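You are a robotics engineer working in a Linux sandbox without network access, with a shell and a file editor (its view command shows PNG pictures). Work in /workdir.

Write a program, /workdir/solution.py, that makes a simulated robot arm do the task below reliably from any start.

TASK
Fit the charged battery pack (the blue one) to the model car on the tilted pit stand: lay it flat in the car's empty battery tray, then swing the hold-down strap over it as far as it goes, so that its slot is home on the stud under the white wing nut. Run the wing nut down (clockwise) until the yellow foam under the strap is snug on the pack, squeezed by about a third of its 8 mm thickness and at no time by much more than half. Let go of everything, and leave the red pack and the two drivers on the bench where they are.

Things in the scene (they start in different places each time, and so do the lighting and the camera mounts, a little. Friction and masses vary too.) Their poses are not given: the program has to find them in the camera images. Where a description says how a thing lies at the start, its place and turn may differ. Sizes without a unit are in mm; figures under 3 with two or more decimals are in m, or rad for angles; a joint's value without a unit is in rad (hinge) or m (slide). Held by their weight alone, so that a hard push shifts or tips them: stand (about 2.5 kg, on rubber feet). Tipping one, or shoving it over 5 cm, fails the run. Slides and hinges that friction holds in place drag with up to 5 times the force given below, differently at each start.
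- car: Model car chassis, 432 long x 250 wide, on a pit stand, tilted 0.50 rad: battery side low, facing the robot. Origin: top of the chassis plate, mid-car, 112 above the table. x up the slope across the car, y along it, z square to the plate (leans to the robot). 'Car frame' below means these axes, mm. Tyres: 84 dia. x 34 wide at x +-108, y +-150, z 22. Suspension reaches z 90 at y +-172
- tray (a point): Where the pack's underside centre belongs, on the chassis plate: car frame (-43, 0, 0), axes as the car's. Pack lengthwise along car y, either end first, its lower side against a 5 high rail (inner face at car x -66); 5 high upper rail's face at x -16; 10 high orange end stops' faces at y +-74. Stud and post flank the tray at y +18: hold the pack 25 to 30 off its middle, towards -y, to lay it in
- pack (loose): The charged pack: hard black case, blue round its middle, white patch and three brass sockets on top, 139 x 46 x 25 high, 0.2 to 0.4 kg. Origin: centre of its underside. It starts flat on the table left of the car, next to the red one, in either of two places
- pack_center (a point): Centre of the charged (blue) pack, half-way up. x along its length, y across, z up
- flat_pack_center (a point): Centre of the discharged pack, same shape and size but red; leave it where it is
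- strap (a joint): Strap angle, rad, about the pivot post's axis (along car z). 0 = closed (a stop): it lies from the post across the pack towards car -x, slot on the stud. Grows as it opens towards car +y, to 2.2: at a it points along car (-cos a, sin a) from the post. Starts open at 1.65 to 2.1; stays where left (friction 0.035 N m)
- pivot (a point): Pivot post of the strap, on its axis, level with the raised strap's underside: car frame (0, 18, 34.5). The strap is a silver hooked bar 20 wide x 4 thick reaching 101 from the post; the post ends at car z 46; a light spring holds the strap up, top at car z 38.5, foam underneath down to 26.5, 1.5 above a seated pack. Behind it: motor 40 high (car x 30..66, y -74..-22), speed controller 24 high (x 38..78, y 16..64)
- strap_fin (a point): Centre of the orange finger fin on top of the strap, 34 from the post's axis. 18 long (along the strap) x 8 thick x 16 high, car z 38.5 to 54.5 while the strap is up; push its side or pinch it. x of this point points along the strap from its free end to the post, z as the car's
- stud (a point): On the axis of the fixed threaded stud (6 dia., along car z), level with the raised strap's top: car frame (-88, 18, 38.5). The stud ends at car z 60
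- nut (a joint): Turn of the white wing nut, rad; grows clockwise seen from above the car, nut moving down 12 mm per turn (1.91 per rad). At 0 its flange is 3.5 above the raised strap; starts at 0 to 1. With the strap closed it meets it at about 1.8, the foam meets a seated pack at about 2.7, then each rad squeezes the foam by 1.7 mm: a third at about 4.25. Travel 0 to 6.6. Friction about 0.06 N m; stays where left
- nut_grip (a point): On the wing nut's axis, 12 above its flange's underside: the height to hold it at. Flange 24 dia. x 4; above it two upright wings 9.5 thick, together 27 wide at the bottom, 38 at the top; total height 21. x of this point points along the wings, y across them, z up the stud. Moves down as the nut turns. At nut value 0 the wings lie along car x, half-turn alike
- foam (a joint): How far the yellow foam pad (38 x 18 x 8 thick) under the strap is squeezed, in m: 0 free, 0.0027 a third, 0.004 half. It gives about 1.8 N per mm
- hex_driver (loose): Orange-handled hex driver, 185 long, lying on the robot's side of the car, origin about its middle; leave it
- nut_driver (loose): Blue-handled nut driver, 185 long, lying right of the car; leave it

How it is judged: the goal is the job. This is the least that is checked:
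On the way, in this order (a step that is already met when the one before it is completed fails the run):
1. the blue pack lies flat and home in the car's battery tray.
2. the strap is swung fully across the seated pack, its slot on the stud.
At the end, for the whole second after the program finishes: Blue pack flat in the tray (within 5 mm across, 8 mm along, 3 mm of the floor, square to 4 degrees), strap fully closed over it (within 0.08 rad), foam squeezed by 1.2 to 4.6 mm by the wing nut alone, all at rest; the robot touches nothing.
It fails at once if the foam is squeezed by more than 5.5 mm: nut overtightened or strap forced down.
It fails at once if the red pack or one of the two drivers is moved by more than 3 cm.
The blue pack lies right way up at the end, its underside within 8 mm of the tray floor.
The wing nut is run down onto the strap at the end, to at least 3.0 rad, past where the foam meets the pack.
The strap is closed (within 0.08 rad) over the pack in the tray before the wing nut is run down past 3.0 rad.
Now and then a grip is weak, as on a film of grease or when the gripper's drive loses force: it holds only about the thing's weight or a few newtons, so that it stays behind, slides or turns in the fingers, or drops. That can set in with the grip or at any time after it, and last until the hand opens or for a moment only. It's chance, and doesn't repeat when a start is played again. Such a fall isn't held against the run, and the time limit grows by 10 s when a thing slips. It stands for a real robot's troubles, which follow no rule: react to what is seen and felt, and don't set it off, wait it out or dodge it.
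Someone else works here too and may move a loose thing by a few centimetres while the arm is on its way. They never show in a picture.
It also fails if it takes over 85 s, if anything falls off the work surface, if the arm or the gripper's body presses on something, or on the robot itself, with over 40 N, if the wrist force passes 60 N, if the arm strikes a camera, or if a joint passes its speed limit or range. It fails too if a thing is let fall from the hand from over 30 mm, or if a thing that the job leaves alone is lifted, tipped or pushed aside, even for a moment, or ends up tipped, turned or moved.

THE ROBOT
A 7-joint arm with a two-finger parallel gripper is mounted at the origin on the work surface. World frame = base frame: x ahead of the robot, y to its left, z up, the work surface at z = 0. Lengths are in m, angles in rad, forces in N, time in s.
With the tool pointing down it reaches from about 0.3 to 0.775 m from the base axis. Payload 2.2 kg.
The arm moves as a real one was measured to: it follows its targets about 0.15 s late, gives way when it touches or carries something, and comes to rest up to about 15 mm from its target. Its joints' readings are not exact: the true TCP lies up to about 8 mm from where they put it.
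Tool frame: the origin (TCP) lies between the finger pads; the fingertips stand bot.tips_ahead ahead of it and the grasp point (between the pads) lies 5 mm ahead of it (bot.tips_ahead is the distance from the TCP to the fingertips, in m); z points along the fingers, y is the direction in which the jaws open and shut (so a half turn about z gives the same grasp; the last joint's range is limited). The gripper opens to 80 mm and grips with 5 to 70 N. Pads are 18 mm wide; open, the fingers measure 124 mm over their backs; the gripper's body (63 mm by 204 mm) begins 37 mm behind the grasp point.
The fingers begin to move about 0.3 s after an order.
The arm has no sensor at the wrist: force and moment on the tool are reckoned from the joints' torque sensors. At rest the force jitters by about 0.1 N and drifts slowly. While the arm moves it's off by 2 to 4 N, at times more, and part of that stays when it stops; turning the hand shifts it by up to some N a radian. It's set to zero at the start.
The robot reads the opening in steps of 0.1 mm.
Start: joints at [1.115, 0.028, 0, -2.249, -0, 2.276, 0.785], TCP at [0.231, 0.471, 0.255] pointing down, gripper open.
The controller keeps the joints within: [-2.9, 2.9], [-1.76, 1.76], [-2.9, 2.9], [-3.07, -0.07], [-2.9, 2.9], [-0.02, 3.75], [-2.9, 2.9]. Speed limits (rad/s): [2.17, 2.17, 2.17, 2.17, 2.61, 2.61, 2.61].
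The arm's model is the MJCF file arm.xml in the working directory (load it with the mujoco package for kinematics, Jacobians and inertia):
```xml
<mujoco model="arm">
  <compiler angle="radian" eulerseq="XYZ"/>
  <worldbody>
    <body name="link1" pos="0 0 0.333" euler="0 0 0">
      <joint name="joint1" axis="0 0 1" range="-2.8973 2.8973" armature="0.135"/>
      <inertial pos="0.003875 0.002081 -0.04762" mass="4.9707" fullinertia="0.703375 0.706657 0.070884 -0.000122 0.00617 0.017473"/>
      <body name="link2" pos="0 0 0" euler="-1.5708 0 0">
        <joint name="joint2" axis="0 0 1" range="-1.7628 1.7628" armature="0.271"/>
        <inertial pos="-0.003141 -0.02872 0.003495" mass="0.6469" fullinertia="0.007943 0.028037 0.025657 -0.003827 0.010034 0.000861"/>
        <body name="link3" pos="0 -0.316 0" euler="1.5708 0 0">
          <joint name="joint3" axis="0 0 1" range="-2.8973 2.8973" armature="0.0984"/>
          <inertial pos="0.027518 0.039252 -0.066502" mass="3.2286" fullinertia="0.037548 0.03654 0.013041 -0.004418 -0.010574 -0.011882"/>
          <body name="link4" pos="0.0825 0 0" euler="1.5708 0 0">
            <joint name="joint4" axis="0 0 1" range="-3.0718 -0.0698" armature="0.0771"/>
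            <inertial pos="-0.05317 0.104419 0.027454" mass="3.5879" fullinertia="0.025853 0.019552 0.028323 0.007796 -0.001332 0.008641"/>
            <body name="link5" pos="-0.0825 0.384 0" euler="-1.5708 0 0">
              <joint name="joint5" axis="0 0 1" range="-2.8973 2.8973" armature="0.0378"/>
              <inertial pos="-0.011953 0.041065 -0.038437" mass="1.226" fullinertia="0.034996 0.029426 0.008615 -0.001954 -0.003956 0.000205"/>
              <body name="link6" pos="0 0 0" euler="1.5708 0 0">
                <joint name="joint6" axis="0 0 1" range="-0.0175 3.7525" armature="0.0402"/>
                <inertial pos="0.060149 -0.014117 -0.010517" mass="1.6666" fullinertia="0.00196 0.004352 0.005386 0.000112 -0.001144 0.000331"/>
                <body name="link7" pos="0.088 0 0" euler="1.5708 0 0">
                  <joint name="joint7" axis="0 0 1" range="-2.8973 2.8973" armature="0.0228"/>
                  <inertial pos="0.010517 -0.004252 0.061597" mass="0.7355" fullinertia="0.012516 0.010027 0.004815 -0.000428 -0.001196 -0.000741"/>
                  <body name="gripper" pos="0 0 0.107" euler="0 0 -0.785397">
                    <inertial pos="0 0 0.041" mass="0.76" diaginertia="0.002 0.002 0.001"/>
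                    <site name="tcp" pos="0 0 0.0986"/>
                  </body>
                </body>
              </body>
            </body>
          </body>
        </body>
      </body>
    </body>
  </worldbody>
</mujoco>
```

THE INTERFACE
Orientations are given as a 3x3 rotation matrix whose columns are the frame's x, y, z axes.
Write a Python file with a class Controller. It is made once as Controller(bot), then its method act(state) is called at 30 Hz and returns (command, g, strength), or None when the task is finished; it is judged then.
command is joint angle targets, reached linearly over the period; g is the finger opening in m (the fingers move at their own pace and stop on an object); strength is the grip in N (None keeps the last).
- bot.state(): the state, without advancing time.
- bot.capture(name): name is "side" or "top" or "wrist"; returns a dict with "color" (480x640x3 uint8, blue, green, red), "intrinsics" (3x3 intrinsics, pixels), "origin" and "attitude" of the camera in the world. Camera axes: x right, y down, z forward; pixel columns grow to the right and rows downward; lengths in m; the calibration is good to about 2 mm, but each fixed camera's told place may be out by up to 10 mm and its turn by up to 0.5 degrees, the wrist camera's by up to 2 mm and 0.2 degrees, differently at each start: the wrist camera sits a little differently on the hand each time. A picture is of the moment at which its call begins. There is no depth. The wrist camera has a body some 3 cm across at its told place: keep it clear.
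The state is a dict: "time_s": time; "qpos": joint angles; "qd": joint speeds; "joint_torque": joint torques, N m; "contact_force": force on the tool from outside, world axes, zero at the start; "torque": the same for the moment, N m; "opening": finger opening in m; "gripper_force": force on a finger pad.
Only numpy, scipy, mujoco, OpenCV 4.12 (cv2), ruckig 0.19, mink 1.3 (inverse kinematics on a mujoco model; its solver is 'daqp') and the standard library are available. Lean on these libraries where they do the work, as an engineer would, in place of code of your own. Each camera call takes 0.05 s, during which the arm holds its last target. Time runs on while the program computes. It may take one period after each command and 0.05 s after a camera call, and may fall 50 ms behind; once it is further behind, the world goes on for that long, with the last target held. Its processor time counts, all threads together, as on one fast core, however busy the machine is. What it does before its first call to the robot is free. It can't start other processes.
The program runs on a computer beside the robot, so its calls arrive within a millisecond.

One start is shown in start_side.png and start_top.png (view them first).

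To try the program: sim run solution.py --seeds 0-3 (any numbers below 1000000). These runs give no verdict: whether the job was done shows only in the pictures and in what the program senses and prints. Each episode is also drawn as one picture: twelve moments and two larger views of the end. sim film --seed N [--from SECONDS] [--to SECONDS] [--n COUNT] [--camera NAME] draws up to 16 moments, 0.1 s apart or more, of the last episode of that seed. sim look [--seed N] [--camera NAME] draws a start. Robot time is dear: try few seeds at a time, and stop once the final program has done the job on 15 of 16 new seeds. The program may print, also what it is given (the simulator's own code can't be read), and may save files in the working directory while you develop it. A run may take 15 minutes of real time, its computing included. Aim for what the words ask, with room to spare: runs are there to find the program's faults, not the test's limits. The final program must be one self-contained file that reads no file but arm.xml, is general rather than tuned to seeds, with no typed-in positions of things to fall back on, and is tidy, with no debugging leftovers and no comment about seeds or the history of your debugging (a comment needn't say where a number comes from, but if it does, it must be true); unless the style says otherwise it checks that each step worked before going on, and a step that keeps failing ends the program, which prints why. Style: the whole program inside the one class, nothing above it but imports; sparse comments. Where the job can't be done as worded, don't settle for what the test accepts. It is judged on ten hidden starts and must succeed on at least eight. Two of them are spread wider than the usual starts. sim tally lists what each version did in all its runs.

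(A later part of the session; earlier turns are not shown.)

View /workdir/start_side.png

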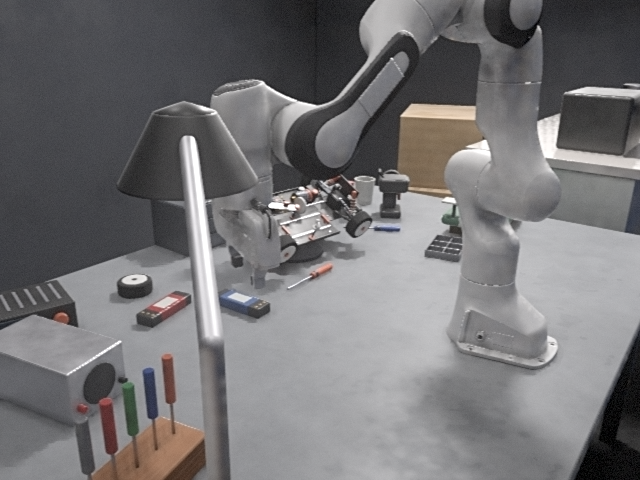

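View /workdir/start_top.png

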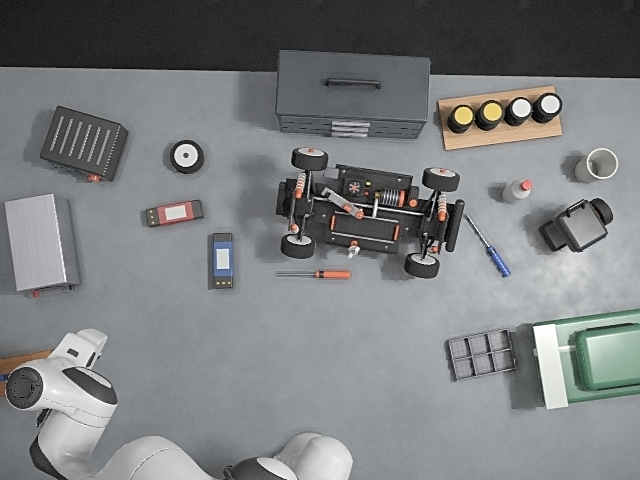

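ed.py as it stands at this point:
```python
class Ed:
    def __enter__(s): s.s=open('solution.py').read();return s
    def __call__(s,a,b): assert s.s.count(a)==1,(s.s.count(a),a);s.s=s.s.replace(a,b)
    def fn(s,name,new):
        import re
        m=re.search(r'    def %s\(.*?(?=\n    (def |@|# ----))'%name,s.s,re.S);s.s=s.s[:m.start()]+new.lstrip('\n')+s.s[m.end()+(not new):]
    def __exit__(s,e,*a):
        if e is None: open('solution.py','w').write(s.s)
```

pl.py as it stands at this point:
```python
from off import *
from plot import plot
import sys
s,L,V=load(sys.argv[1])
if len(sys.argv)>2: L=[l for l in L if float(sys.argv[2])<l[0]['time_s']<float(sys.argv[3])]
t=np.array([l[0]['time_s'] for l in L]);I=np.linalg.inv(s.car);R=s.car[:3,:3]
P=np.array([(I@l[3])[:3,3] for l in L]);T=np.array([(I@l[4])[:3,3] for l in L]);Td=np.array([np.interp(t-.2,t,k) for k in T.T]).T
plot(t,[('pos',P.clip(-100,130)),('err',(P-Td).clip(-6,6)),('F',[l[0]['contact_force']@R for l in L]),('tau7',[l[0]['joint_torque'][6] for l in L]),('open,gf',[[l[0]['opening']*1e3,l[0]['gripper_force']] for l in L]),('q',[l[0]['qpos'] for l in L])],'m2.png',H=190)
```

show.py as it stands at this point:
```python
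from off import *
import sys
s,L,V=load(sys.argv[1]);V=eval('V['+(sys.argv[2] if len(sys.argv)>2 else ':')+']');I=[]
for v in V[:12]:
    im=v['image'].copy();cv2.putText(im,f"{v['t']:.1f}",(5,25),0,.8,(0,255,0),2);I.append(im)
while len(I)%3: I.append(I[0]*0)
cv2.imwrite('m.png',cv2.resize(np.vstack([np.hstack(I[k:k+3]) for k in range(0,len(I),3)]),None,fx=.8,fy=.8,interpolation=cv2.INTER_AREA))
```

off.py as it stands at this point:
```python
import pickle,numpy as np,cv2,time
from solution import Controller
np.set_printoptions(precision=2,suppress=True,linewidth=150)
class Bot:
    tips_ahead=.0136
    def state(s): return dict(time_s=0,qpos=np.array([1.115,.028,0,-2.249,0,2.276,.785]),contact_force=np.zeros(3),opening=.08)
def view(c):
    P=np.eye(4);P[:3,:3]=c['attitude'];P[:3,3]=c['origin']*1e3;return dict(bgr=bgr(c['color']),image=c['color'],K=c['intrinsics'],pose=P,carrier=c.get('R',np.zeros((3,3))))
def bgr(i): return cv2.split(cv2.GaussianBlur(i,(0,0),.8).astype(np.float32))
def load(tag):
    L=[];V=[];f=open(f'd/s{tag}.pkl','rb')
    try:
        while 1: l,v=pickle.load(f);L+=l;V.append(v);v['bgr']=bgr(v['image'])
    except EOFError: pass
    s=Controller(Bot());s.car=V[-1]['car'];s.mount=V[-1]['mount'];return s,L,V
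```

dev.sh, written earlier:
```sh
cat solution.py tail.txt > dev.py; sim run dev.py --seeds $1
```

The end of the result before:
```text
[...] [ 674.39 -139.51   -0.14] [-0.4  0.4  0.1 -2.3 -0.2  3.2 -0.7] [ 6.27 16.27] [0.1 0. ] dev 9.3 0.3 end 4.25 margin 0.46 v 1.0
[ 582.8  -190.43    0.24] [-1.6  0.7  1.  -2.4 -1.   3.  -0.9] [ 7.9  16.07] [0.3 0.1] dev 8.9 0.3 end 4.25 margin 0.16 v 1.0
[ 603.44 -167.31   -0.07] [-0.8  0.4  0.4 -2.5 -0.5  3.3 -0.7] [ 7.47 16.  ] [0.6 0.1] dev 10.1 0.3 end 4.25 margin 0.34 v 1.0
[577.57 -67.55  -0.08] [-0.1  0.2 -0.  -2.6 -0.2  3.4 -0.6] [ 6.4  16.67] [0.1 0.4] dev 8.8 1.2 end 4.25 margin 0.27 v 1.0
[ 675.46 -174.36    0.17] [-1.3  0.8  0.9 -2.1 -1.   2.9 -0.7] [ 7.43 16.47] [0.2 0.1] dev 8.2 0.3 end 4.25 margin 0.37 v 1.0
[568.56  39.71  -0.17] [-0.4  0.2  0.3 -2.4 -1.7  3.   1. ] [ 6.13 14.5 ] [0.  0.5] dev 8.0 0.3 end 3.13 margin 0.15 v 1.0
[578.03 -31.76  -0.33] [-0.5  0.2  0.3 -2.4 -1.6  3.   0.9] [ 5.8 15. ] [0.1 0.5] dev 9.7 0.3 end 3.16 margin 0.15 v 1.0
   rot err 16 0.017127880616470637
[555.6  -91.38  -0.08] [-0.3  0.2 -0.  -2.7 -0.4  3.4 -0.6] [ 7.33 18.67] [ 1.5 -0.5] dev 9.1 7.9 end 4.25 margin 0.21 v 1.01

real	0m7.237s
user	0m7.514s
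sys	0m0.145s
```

```bash
cd /workdir; python - <<'E'
from ed import Ed
with Ed() as r:
    r("            facing = min((np.pi, 0), key=lambda f: abs(self.wrist_at(-20, 40, f - angle / 2)))\n","""            wrists = np.array([self.wrist_at(-34 * np.cos(a), 18 + 34 * np.sin(a), -a) for a in (angle, 0)])
            facing = min((0, np.pi), key=lambda turn: np.abs(wrists - turn).max())
""")
E
bash dev.sh 6-11
```

```text
seed 6: ran (52.07 s, 0.13 s of it while the program computed)
  peaks (forces smoothed over 0.04 s; joint_speed as a share of its limit): {'wrist_N': 6.15, 'joint_speed': 0.8}
  printed:
    tag 39214
      2.7 s    fit True [0.97 3.51 3.24] yaw -0.08 miss [0.7 0.3 0.3 0.2 1.7] q [-0.8  0.   0.7 -2.6  0.6  3.2 -1.4]
      3.4 s  car at [ 585. -109.  116.] mm, nut at 0.97 rad
     10.2 s    held [26.32  0.   -2.62] droop -0.00 open 45.6 gf 70
     10.9 s    held None open 0.4 gf 0
     10.9 s  the pack has dropped
     15.4 s    held [27.    0.   -2.77] droop -0.00 open 45.6 gf 70
     22.3 s    fit True [-2.66  0.52 -0.09] yaw -0.08 miss [0.2 0.1]
     25.4 s  down [-40.3  -0.3  -0.4]
     29.1 s  pack lies [-0.3  0.6  0.9] mm from home, tilted 0.01 rad
     40.3 s  strap at -0.015 rad
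     50.7 s  nut at 4.25 rad by the hand, 4.23 rad in the picture
     50.7 s  done
seed 7: ran (42.77 s, 0.15 s of it while the program computed)
  peaks (forces smoothed over 0.04 s; joint_speed as a share of its limit): {'wrist_N': 11.23, 'joint_speed': 0.77}
  printed:
    tag 35050
      2.4 s    fit True [-1.14  0.91  2.18] yaw -0.13 miss [0.6 0.2 0.4 0.4 1.5] q [ 0.3  0.1 -0.4 -2.6 -0.5  3.2 -0.2]
      3.1 s  car at [612. -32. 113.] mm, nut at 0.31 rad
      9.1 s    held [26.64  0.   -2.46] droop 0.00 open 45.6 gf 70
     17.2 s  down [-41.   -0.6   0.9]
     21.0 s  pack lies [ 0.1 -0.2  2.2] mm from home, tilted 0.01 rad
     30.6 s  strap at -0.019 rad
     41.4 s  nut at 4.24 rad by the hand, 4.22 rad in the picture
     41.4 s  done
seed 8: ran (34.17 s, 0.15 s of it while the program computed)
  peaks (forces smoothed over 0.04 s; joint_speed as a share of its limit): {'wrist_N': 7.49, 'joint_speed': 0.79}; upsets: ['pack was moved 16 mm at 5.9 s']
  printed:
    tag 38865
      3.2 s    fit True [-0.79  1.87  2.56] yaw 0.08 miss [0.7 0.4 0.2 0.2 1.5] q [-0.1 -0.1  0.1 -2.7  1.2  3.1 -2.1]
      4.1 s  car at [540. -93. 114.] mm, nut at 0.85 rad
     10.0 s    held [27.02  0.   -2.35] droop 0.02 open 45.6 gf 70
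     17.9 s  down [-40.3   0.3   4.7]
     21.7 s  pack lies [-0.4 22.1 43.6] mm from home, tilted 0.36 rad
     22.6 s  the pack could not be gripped
     25.4 s  pack lies [-0.4 21.7 44.4] mm from home, tilted 0.37 rad
     26.2 s  the pack could not be gripped
     29.1 s  pack lies [ 0.3 22.5 45.3] mm from home, tilted 0.37 rad
     29.9 s  the pack could not be gripped
     32.8 s  pack lies [-0.3 21.5 43.4] mm from home, tilted 0.36 rad
     32.8 s  giving up: the pack could not be seated in the tray
seed 9: ran (42.6 s, 0.12 s of it while the program computed)
  peaks (forces smoothed over 0.04 s; joint_speed as a share of its limit): {'wrist_N': 7.07, 'joint_speed': 0.75}; upsets: ['pack was moved 22 mm at 4.7 s']
  printed:
    tag 36968
      2.4 s    fit True [-7.29 -5.17  6.12] yaw 0.08 miss [0.5 0.1 0.5 0.3 0.8] q [-0.7  0.3  0.6 -2.4 -0.2  3.1 -0.8]
      3.2 s  car at [665. -75. 114.] mm, nut at 0.71 rad
      9.7 s    held [25.79  0.   -3.08] droop 0.00 open 45.6 gf 70
     15.1 s    fit True [-1.97 -0.04 -0.28] yaw 0.07 miss [0.2 0.2]
     17.7 s  down [-40.5  -0.2   0.2]
     21.4 s  pack lies [ 0.2 -0.4  0.3] mm from home, tilted 0.01 rad
     30.9 s  strap at -0.021 rad
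     41.2 s  nut at 4.24 rad by the hand, 4.24 rad in the picture
     41.2 s  done
seed 10: ran (42.1 s, 0.15 s of it while the program computed)
  peaks (forces smoothed over 0.04 s; joint_speed as a share of its limit): {'wrist_N': 11.14, 'joint_speed': 0.76}
  printed:
    tag 39390
      2.3 s    fit True [ 2.05 -3.45 -1.31] yaw -0.16 miss [0.1 0.5 0.2 0.2 0.5] q [ 0.6  0.1 -0.7 -2.6 -0.8  3.1  0.1]
      3.0 s  car at [604. -25. 112.] mm, nut at 0.49 rad
      8.6 s    held [27.65  0.   -2.46] droop 0.02 open 45.6 gf 70
     16.9 s  down [-40.9   0.2  -0.1]
     20.9 s  pack lies [-0.3  0.9  1.2] mm from home, tilted 0.01 rad
     30.1 s    fit False [0. 0. 0.] yaw -0.16 miss [7.9 0.4 5.6]
     30.1 s  the car's marks are partly hidden; keeping its last pose
     30.1 s  strap at -0.006 rad
     40.7 s    fit False [0. 0. 0.] yaw -0.16 miss [  9.7   0.5 134.5]
     40.7 s  the car's marks are partly hidden; keeping its last pose
     40.7 s  nut at 4.23 rad by the hand, 4.27 rad in the picture
     40.7 s  done
seed 11: ran (49.56 s, 0.16 s of it while the program computed)
  peaks (forces smoothed over 0.04 s; joint_speed as a share of its limit): {'wrist_N': 11.01, 'joint_speed': 0.79}
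  printed:
    tag 36157
      2.3 s    fit True [12.24 -0.58 -5.92] yaw -0.21 miss [2.5 0.4 0.5 0.3 1.9] q [-0.1 -0.1 -0.1 -2.8 -1.3  3.1  0.5]
      3.1 s  car at [529. -26. 113.] mm, nut at 0.15 rad
      8.5 s    held [26.42  0.   -2.72] droop -0.01 open 45.6 gf 70
     13.2 s    fit True [ 3.07  1.16 -4.31] yaw -0.29 miss [1.3 0.5]
     15.0 s  down [-39.9  -0.5   9.4]
     18.8 s  pack lies [-0.7  1.4  8.1] mm from home, tilted 0.02 rad
     27.0 s  down [-41.   -0.2   5.8]
     30.8 s    fit True [ 1.51 -0.18 -1.81] yaw -0.31 miss [1.2 0.3 0.7]
     30.8 s  pack lies [-3.7 13.8 32.7] mm from home, tilted 0.24 rad
     31.9 s  the pack could not be gripped
     34.7 s  pack lies [-1.1  2.   9.4] mm from home, tilted 0.02 rad
     42.4 s    fit True [-1.54  0.39  2.14] yaw -0.29 miss [0.8 0.4]
     44.4 s  down [-39.1  -2.    9.1]
     48.2 s  pack lies [-3.1 13.5 31.7] mm from home, tilted 0.24 rad
     48.2 s  giving up: the pack could not be seated in the tray
seed 6 drawn, picture: /workdir/pics/film_18_6.png
seed 7 drawn, picture: /workdir/pics/film_18_7.png
seed 8 drawn, picture: /workdir/pics/film_18_8.png
seed 9 drawn, picture: /workdir/pics/film_18_9.png
seed 10 drawn, picture: /workdir/pics/film_18_10.png
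seed 11 drawn, picture: /workdir/pics/film_18_11.png
6 run
```

```bash
cd /workdir; python pl.py 38865 12 22; python show.py 36157 '-15:-1'; sim film --seed 8 --from 16.5 --to 21 --n 12 --camera wrist
```

View /workdir/pics/part_4_8.png

View /workdir/m2.png

View /workdir/m.png

```text
picture: /workdir/pics/part_4_8.png
```

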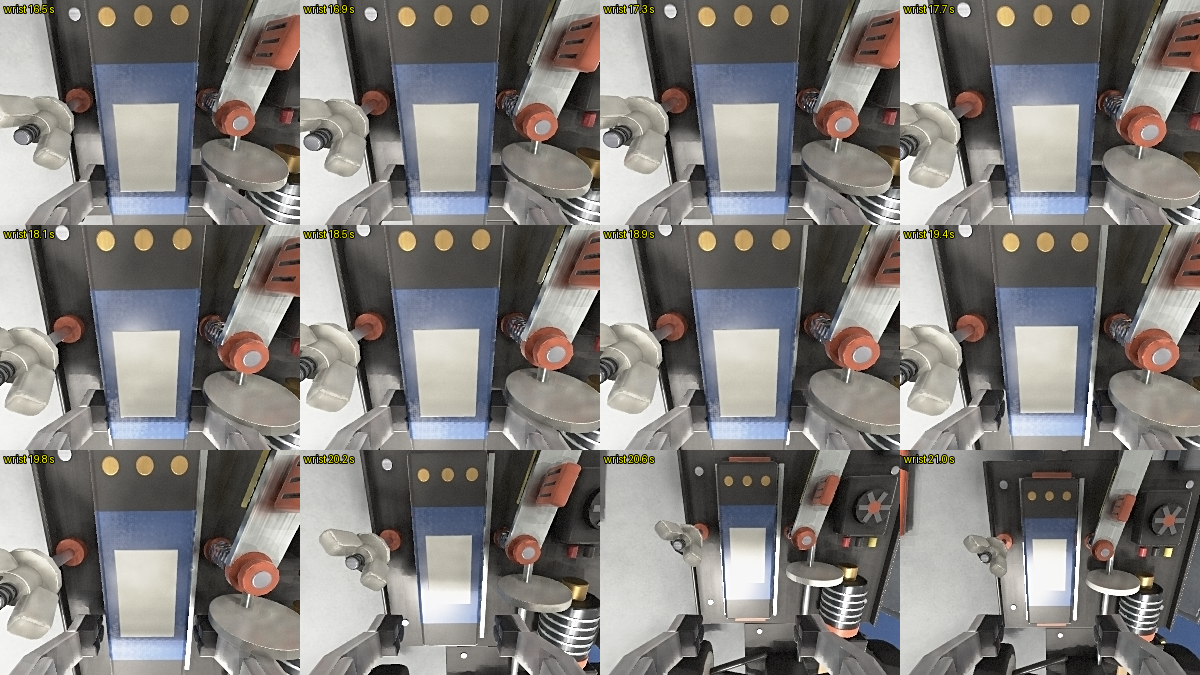

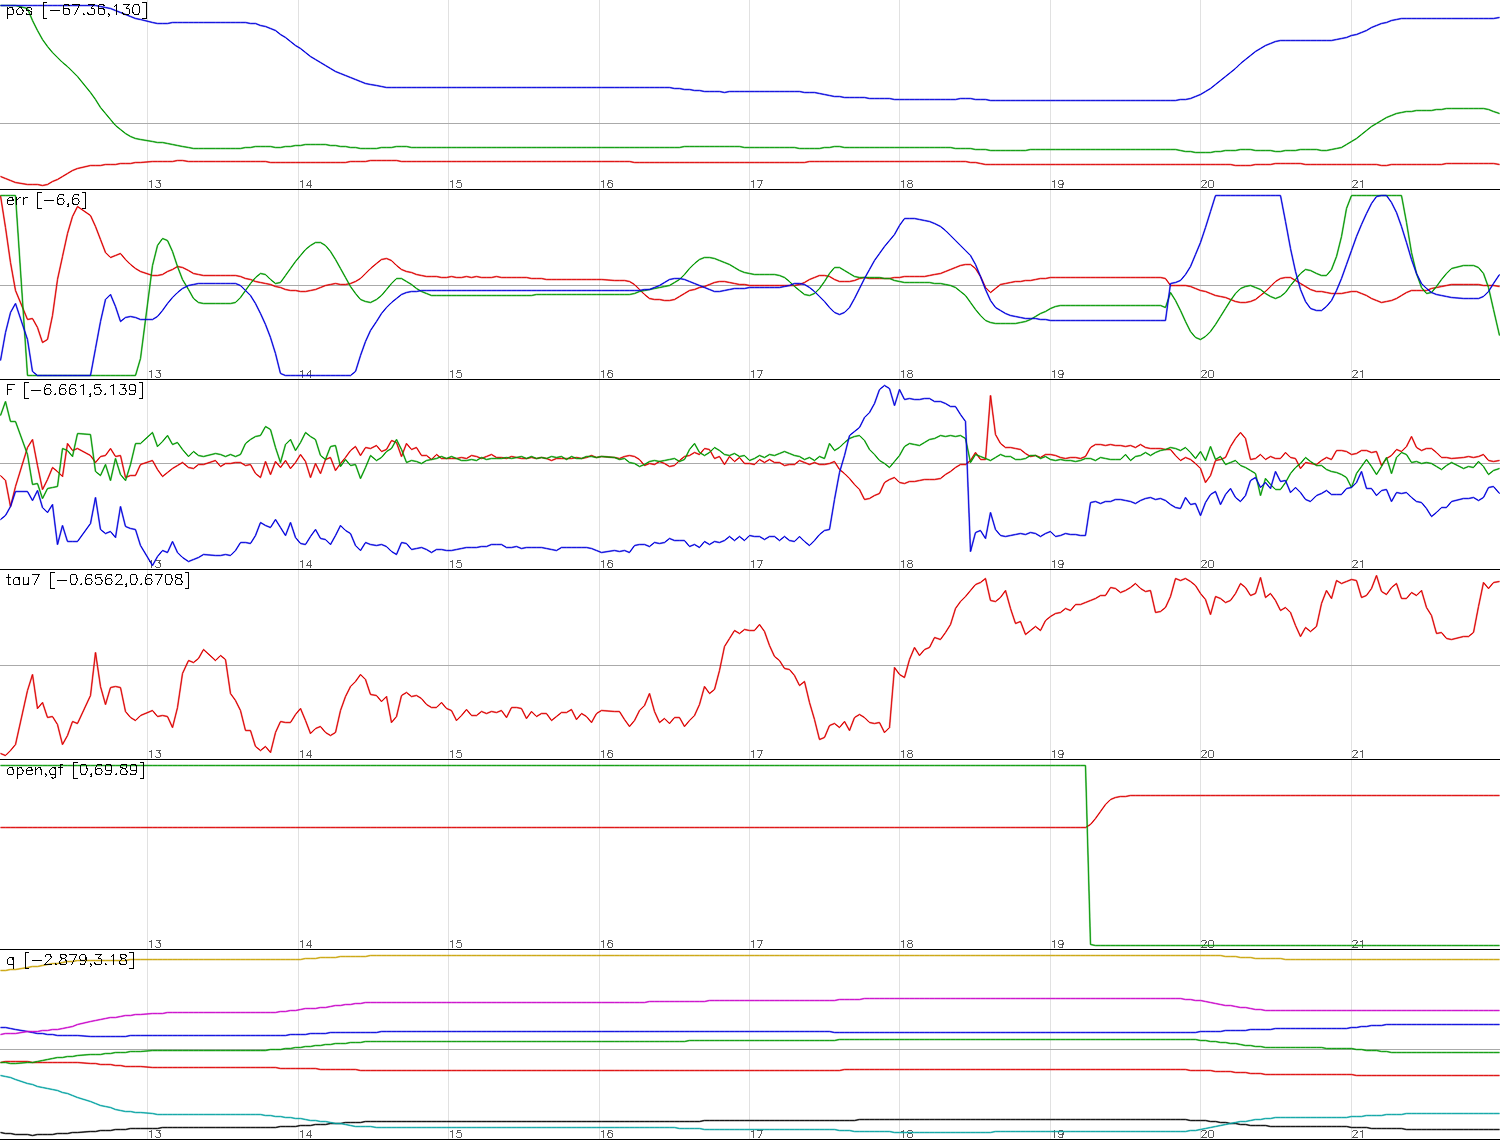

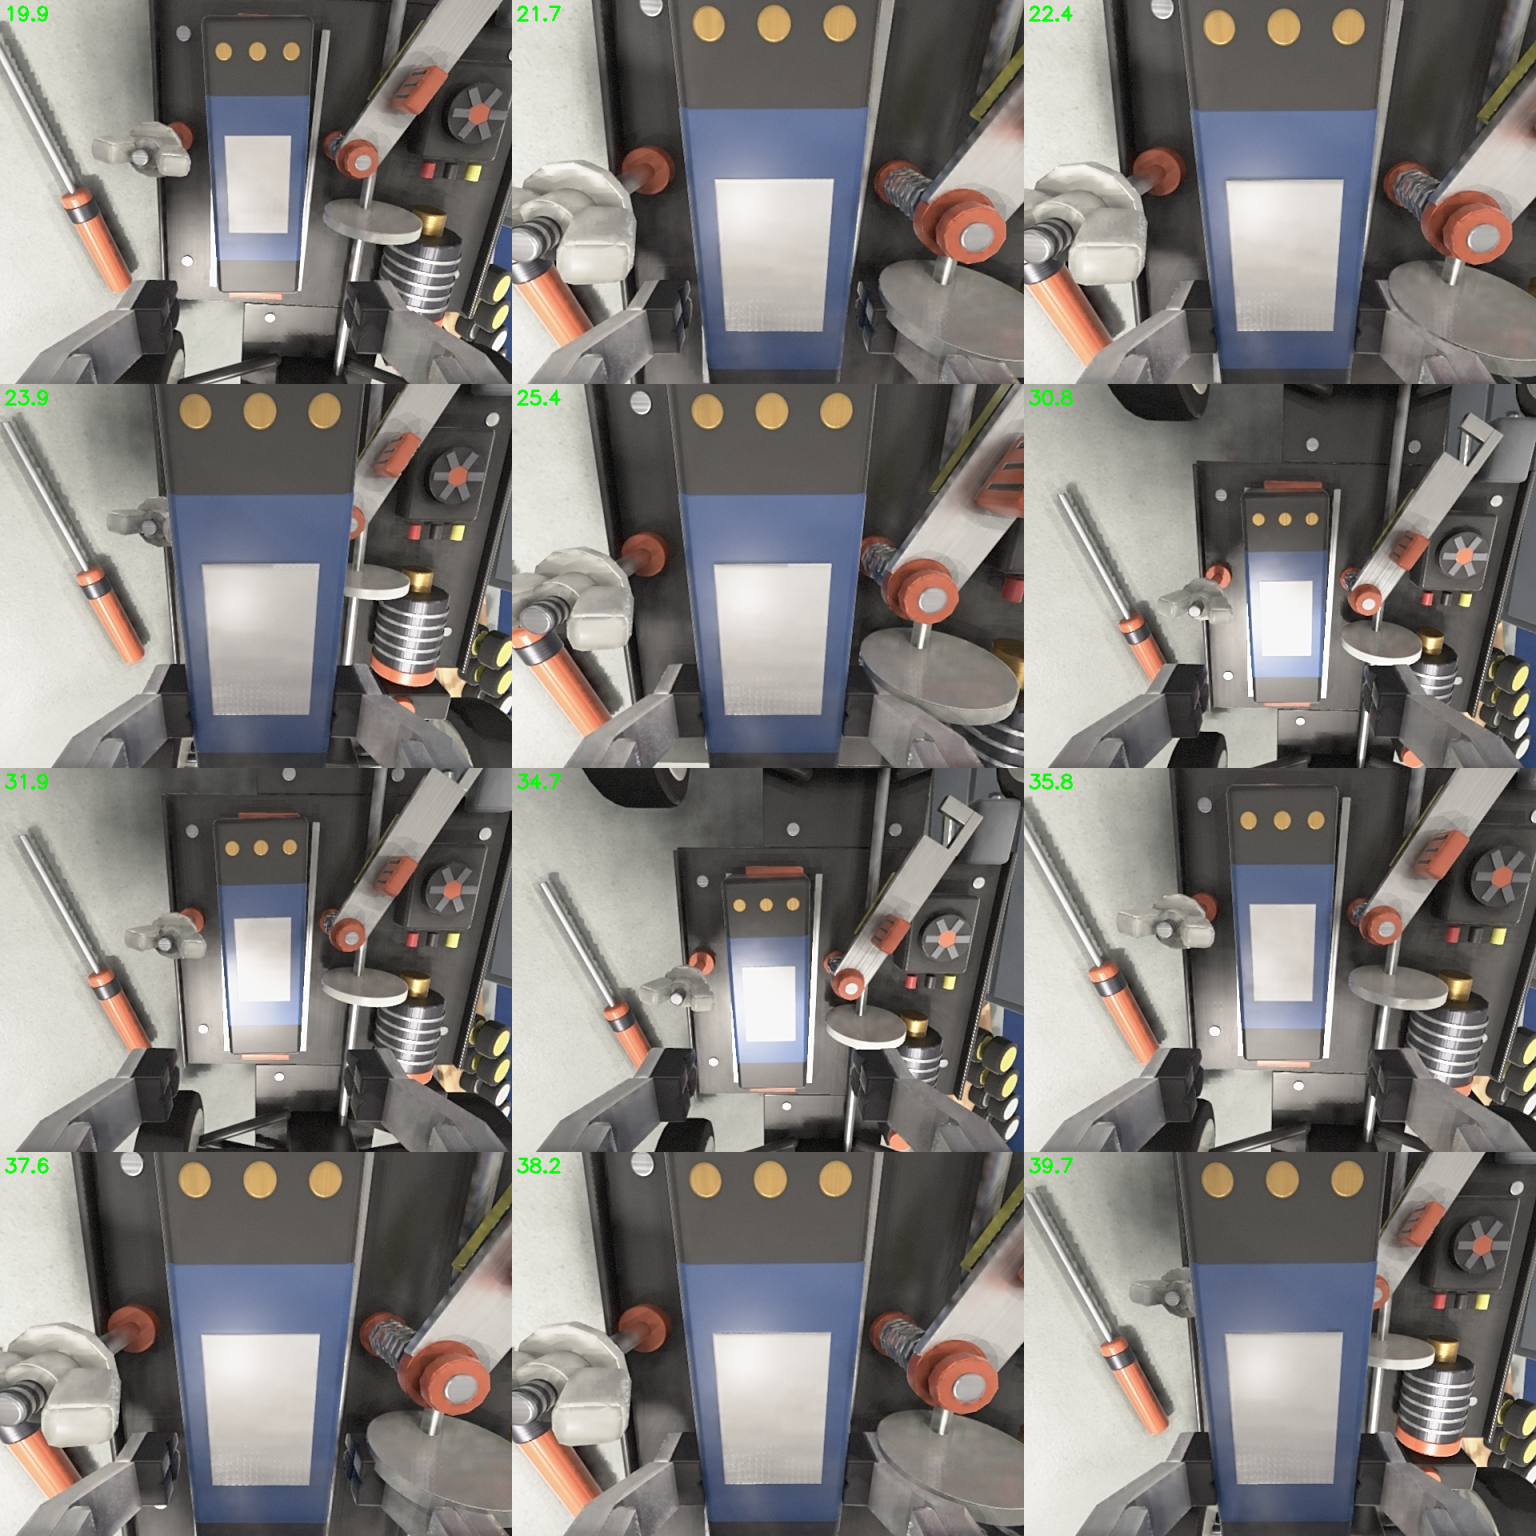

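```bash
cd /workdir; cat > t7.py <<'E'
from off import *
import itertools
I=[]
for tag,ts in ((38865,(4.1,21.7,22.6)),(36157,(3.1,30.8)),(39390,(3,30.1,40.7)),(39214,(3.4,))):
    s,L,V=load(tag)
    for t in ts:
        i=min(range(len(V)),key=lambda i:abs(V[i]['t']-t)+9*(V[i]['name']=='top'));v=V[i];s.car=V[i+1]['car'];s.mount=v['mount'];im=v['image'].copy()
        cv2.drawContours(im,cv2.findContours(s.orange(v),1,1)[0],-1,(255,255,0))
        for x in (-67.75,-14.25): cv2.polylines(im,[np.int32(s.project(v,s.apply(s.car,[[x,-74,5],[x,74,5]]))*16)],0,(0,0,255),1,16,4)
        if t>10:
          for g in s.pack_guesses(v,s.car@s.pose(-43,yaw=np.pi/2)):
            p,sh=s.fit_edges(v,g);print(tag,t,round(sh,2),(np.linalg.inv(s.car)@p)[:3,2:].T.ravel())
        I.append(im[40:440,130:630])
cv2.imwrite('m.png',np.vstack([np.hstack(I[k:k+3]) for k in (0,3,6)]))
E
python t7.py
```

View /workdir/m.png

```text
38865 21.7 0.58 [  0.04  -0.36   0.93 -44.46  30.98  45.25]
38865 22.6 0.56 [  0.05  -0.41   0.91 -44.1   27.49  47.38]
36157 30.8 0.71 [  0.03  -0.24   0.97 -47.45  19.68  33.39]
39390 30.1 0.58 [ -0.02  -0.09   1.   -42.87   2.08   2.23]
39390 30.1 0.5 [ -0.03  -0.22   0.97 -34.03  12.77 -79.28]
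39390 40.7 0.67 [ -0.01  -0.03   1.   -42.8    1.6    2.02]
39390 40.7 0.53 [  0.02  -0.32   0.95 -35.24  14.21 -82.79]
```

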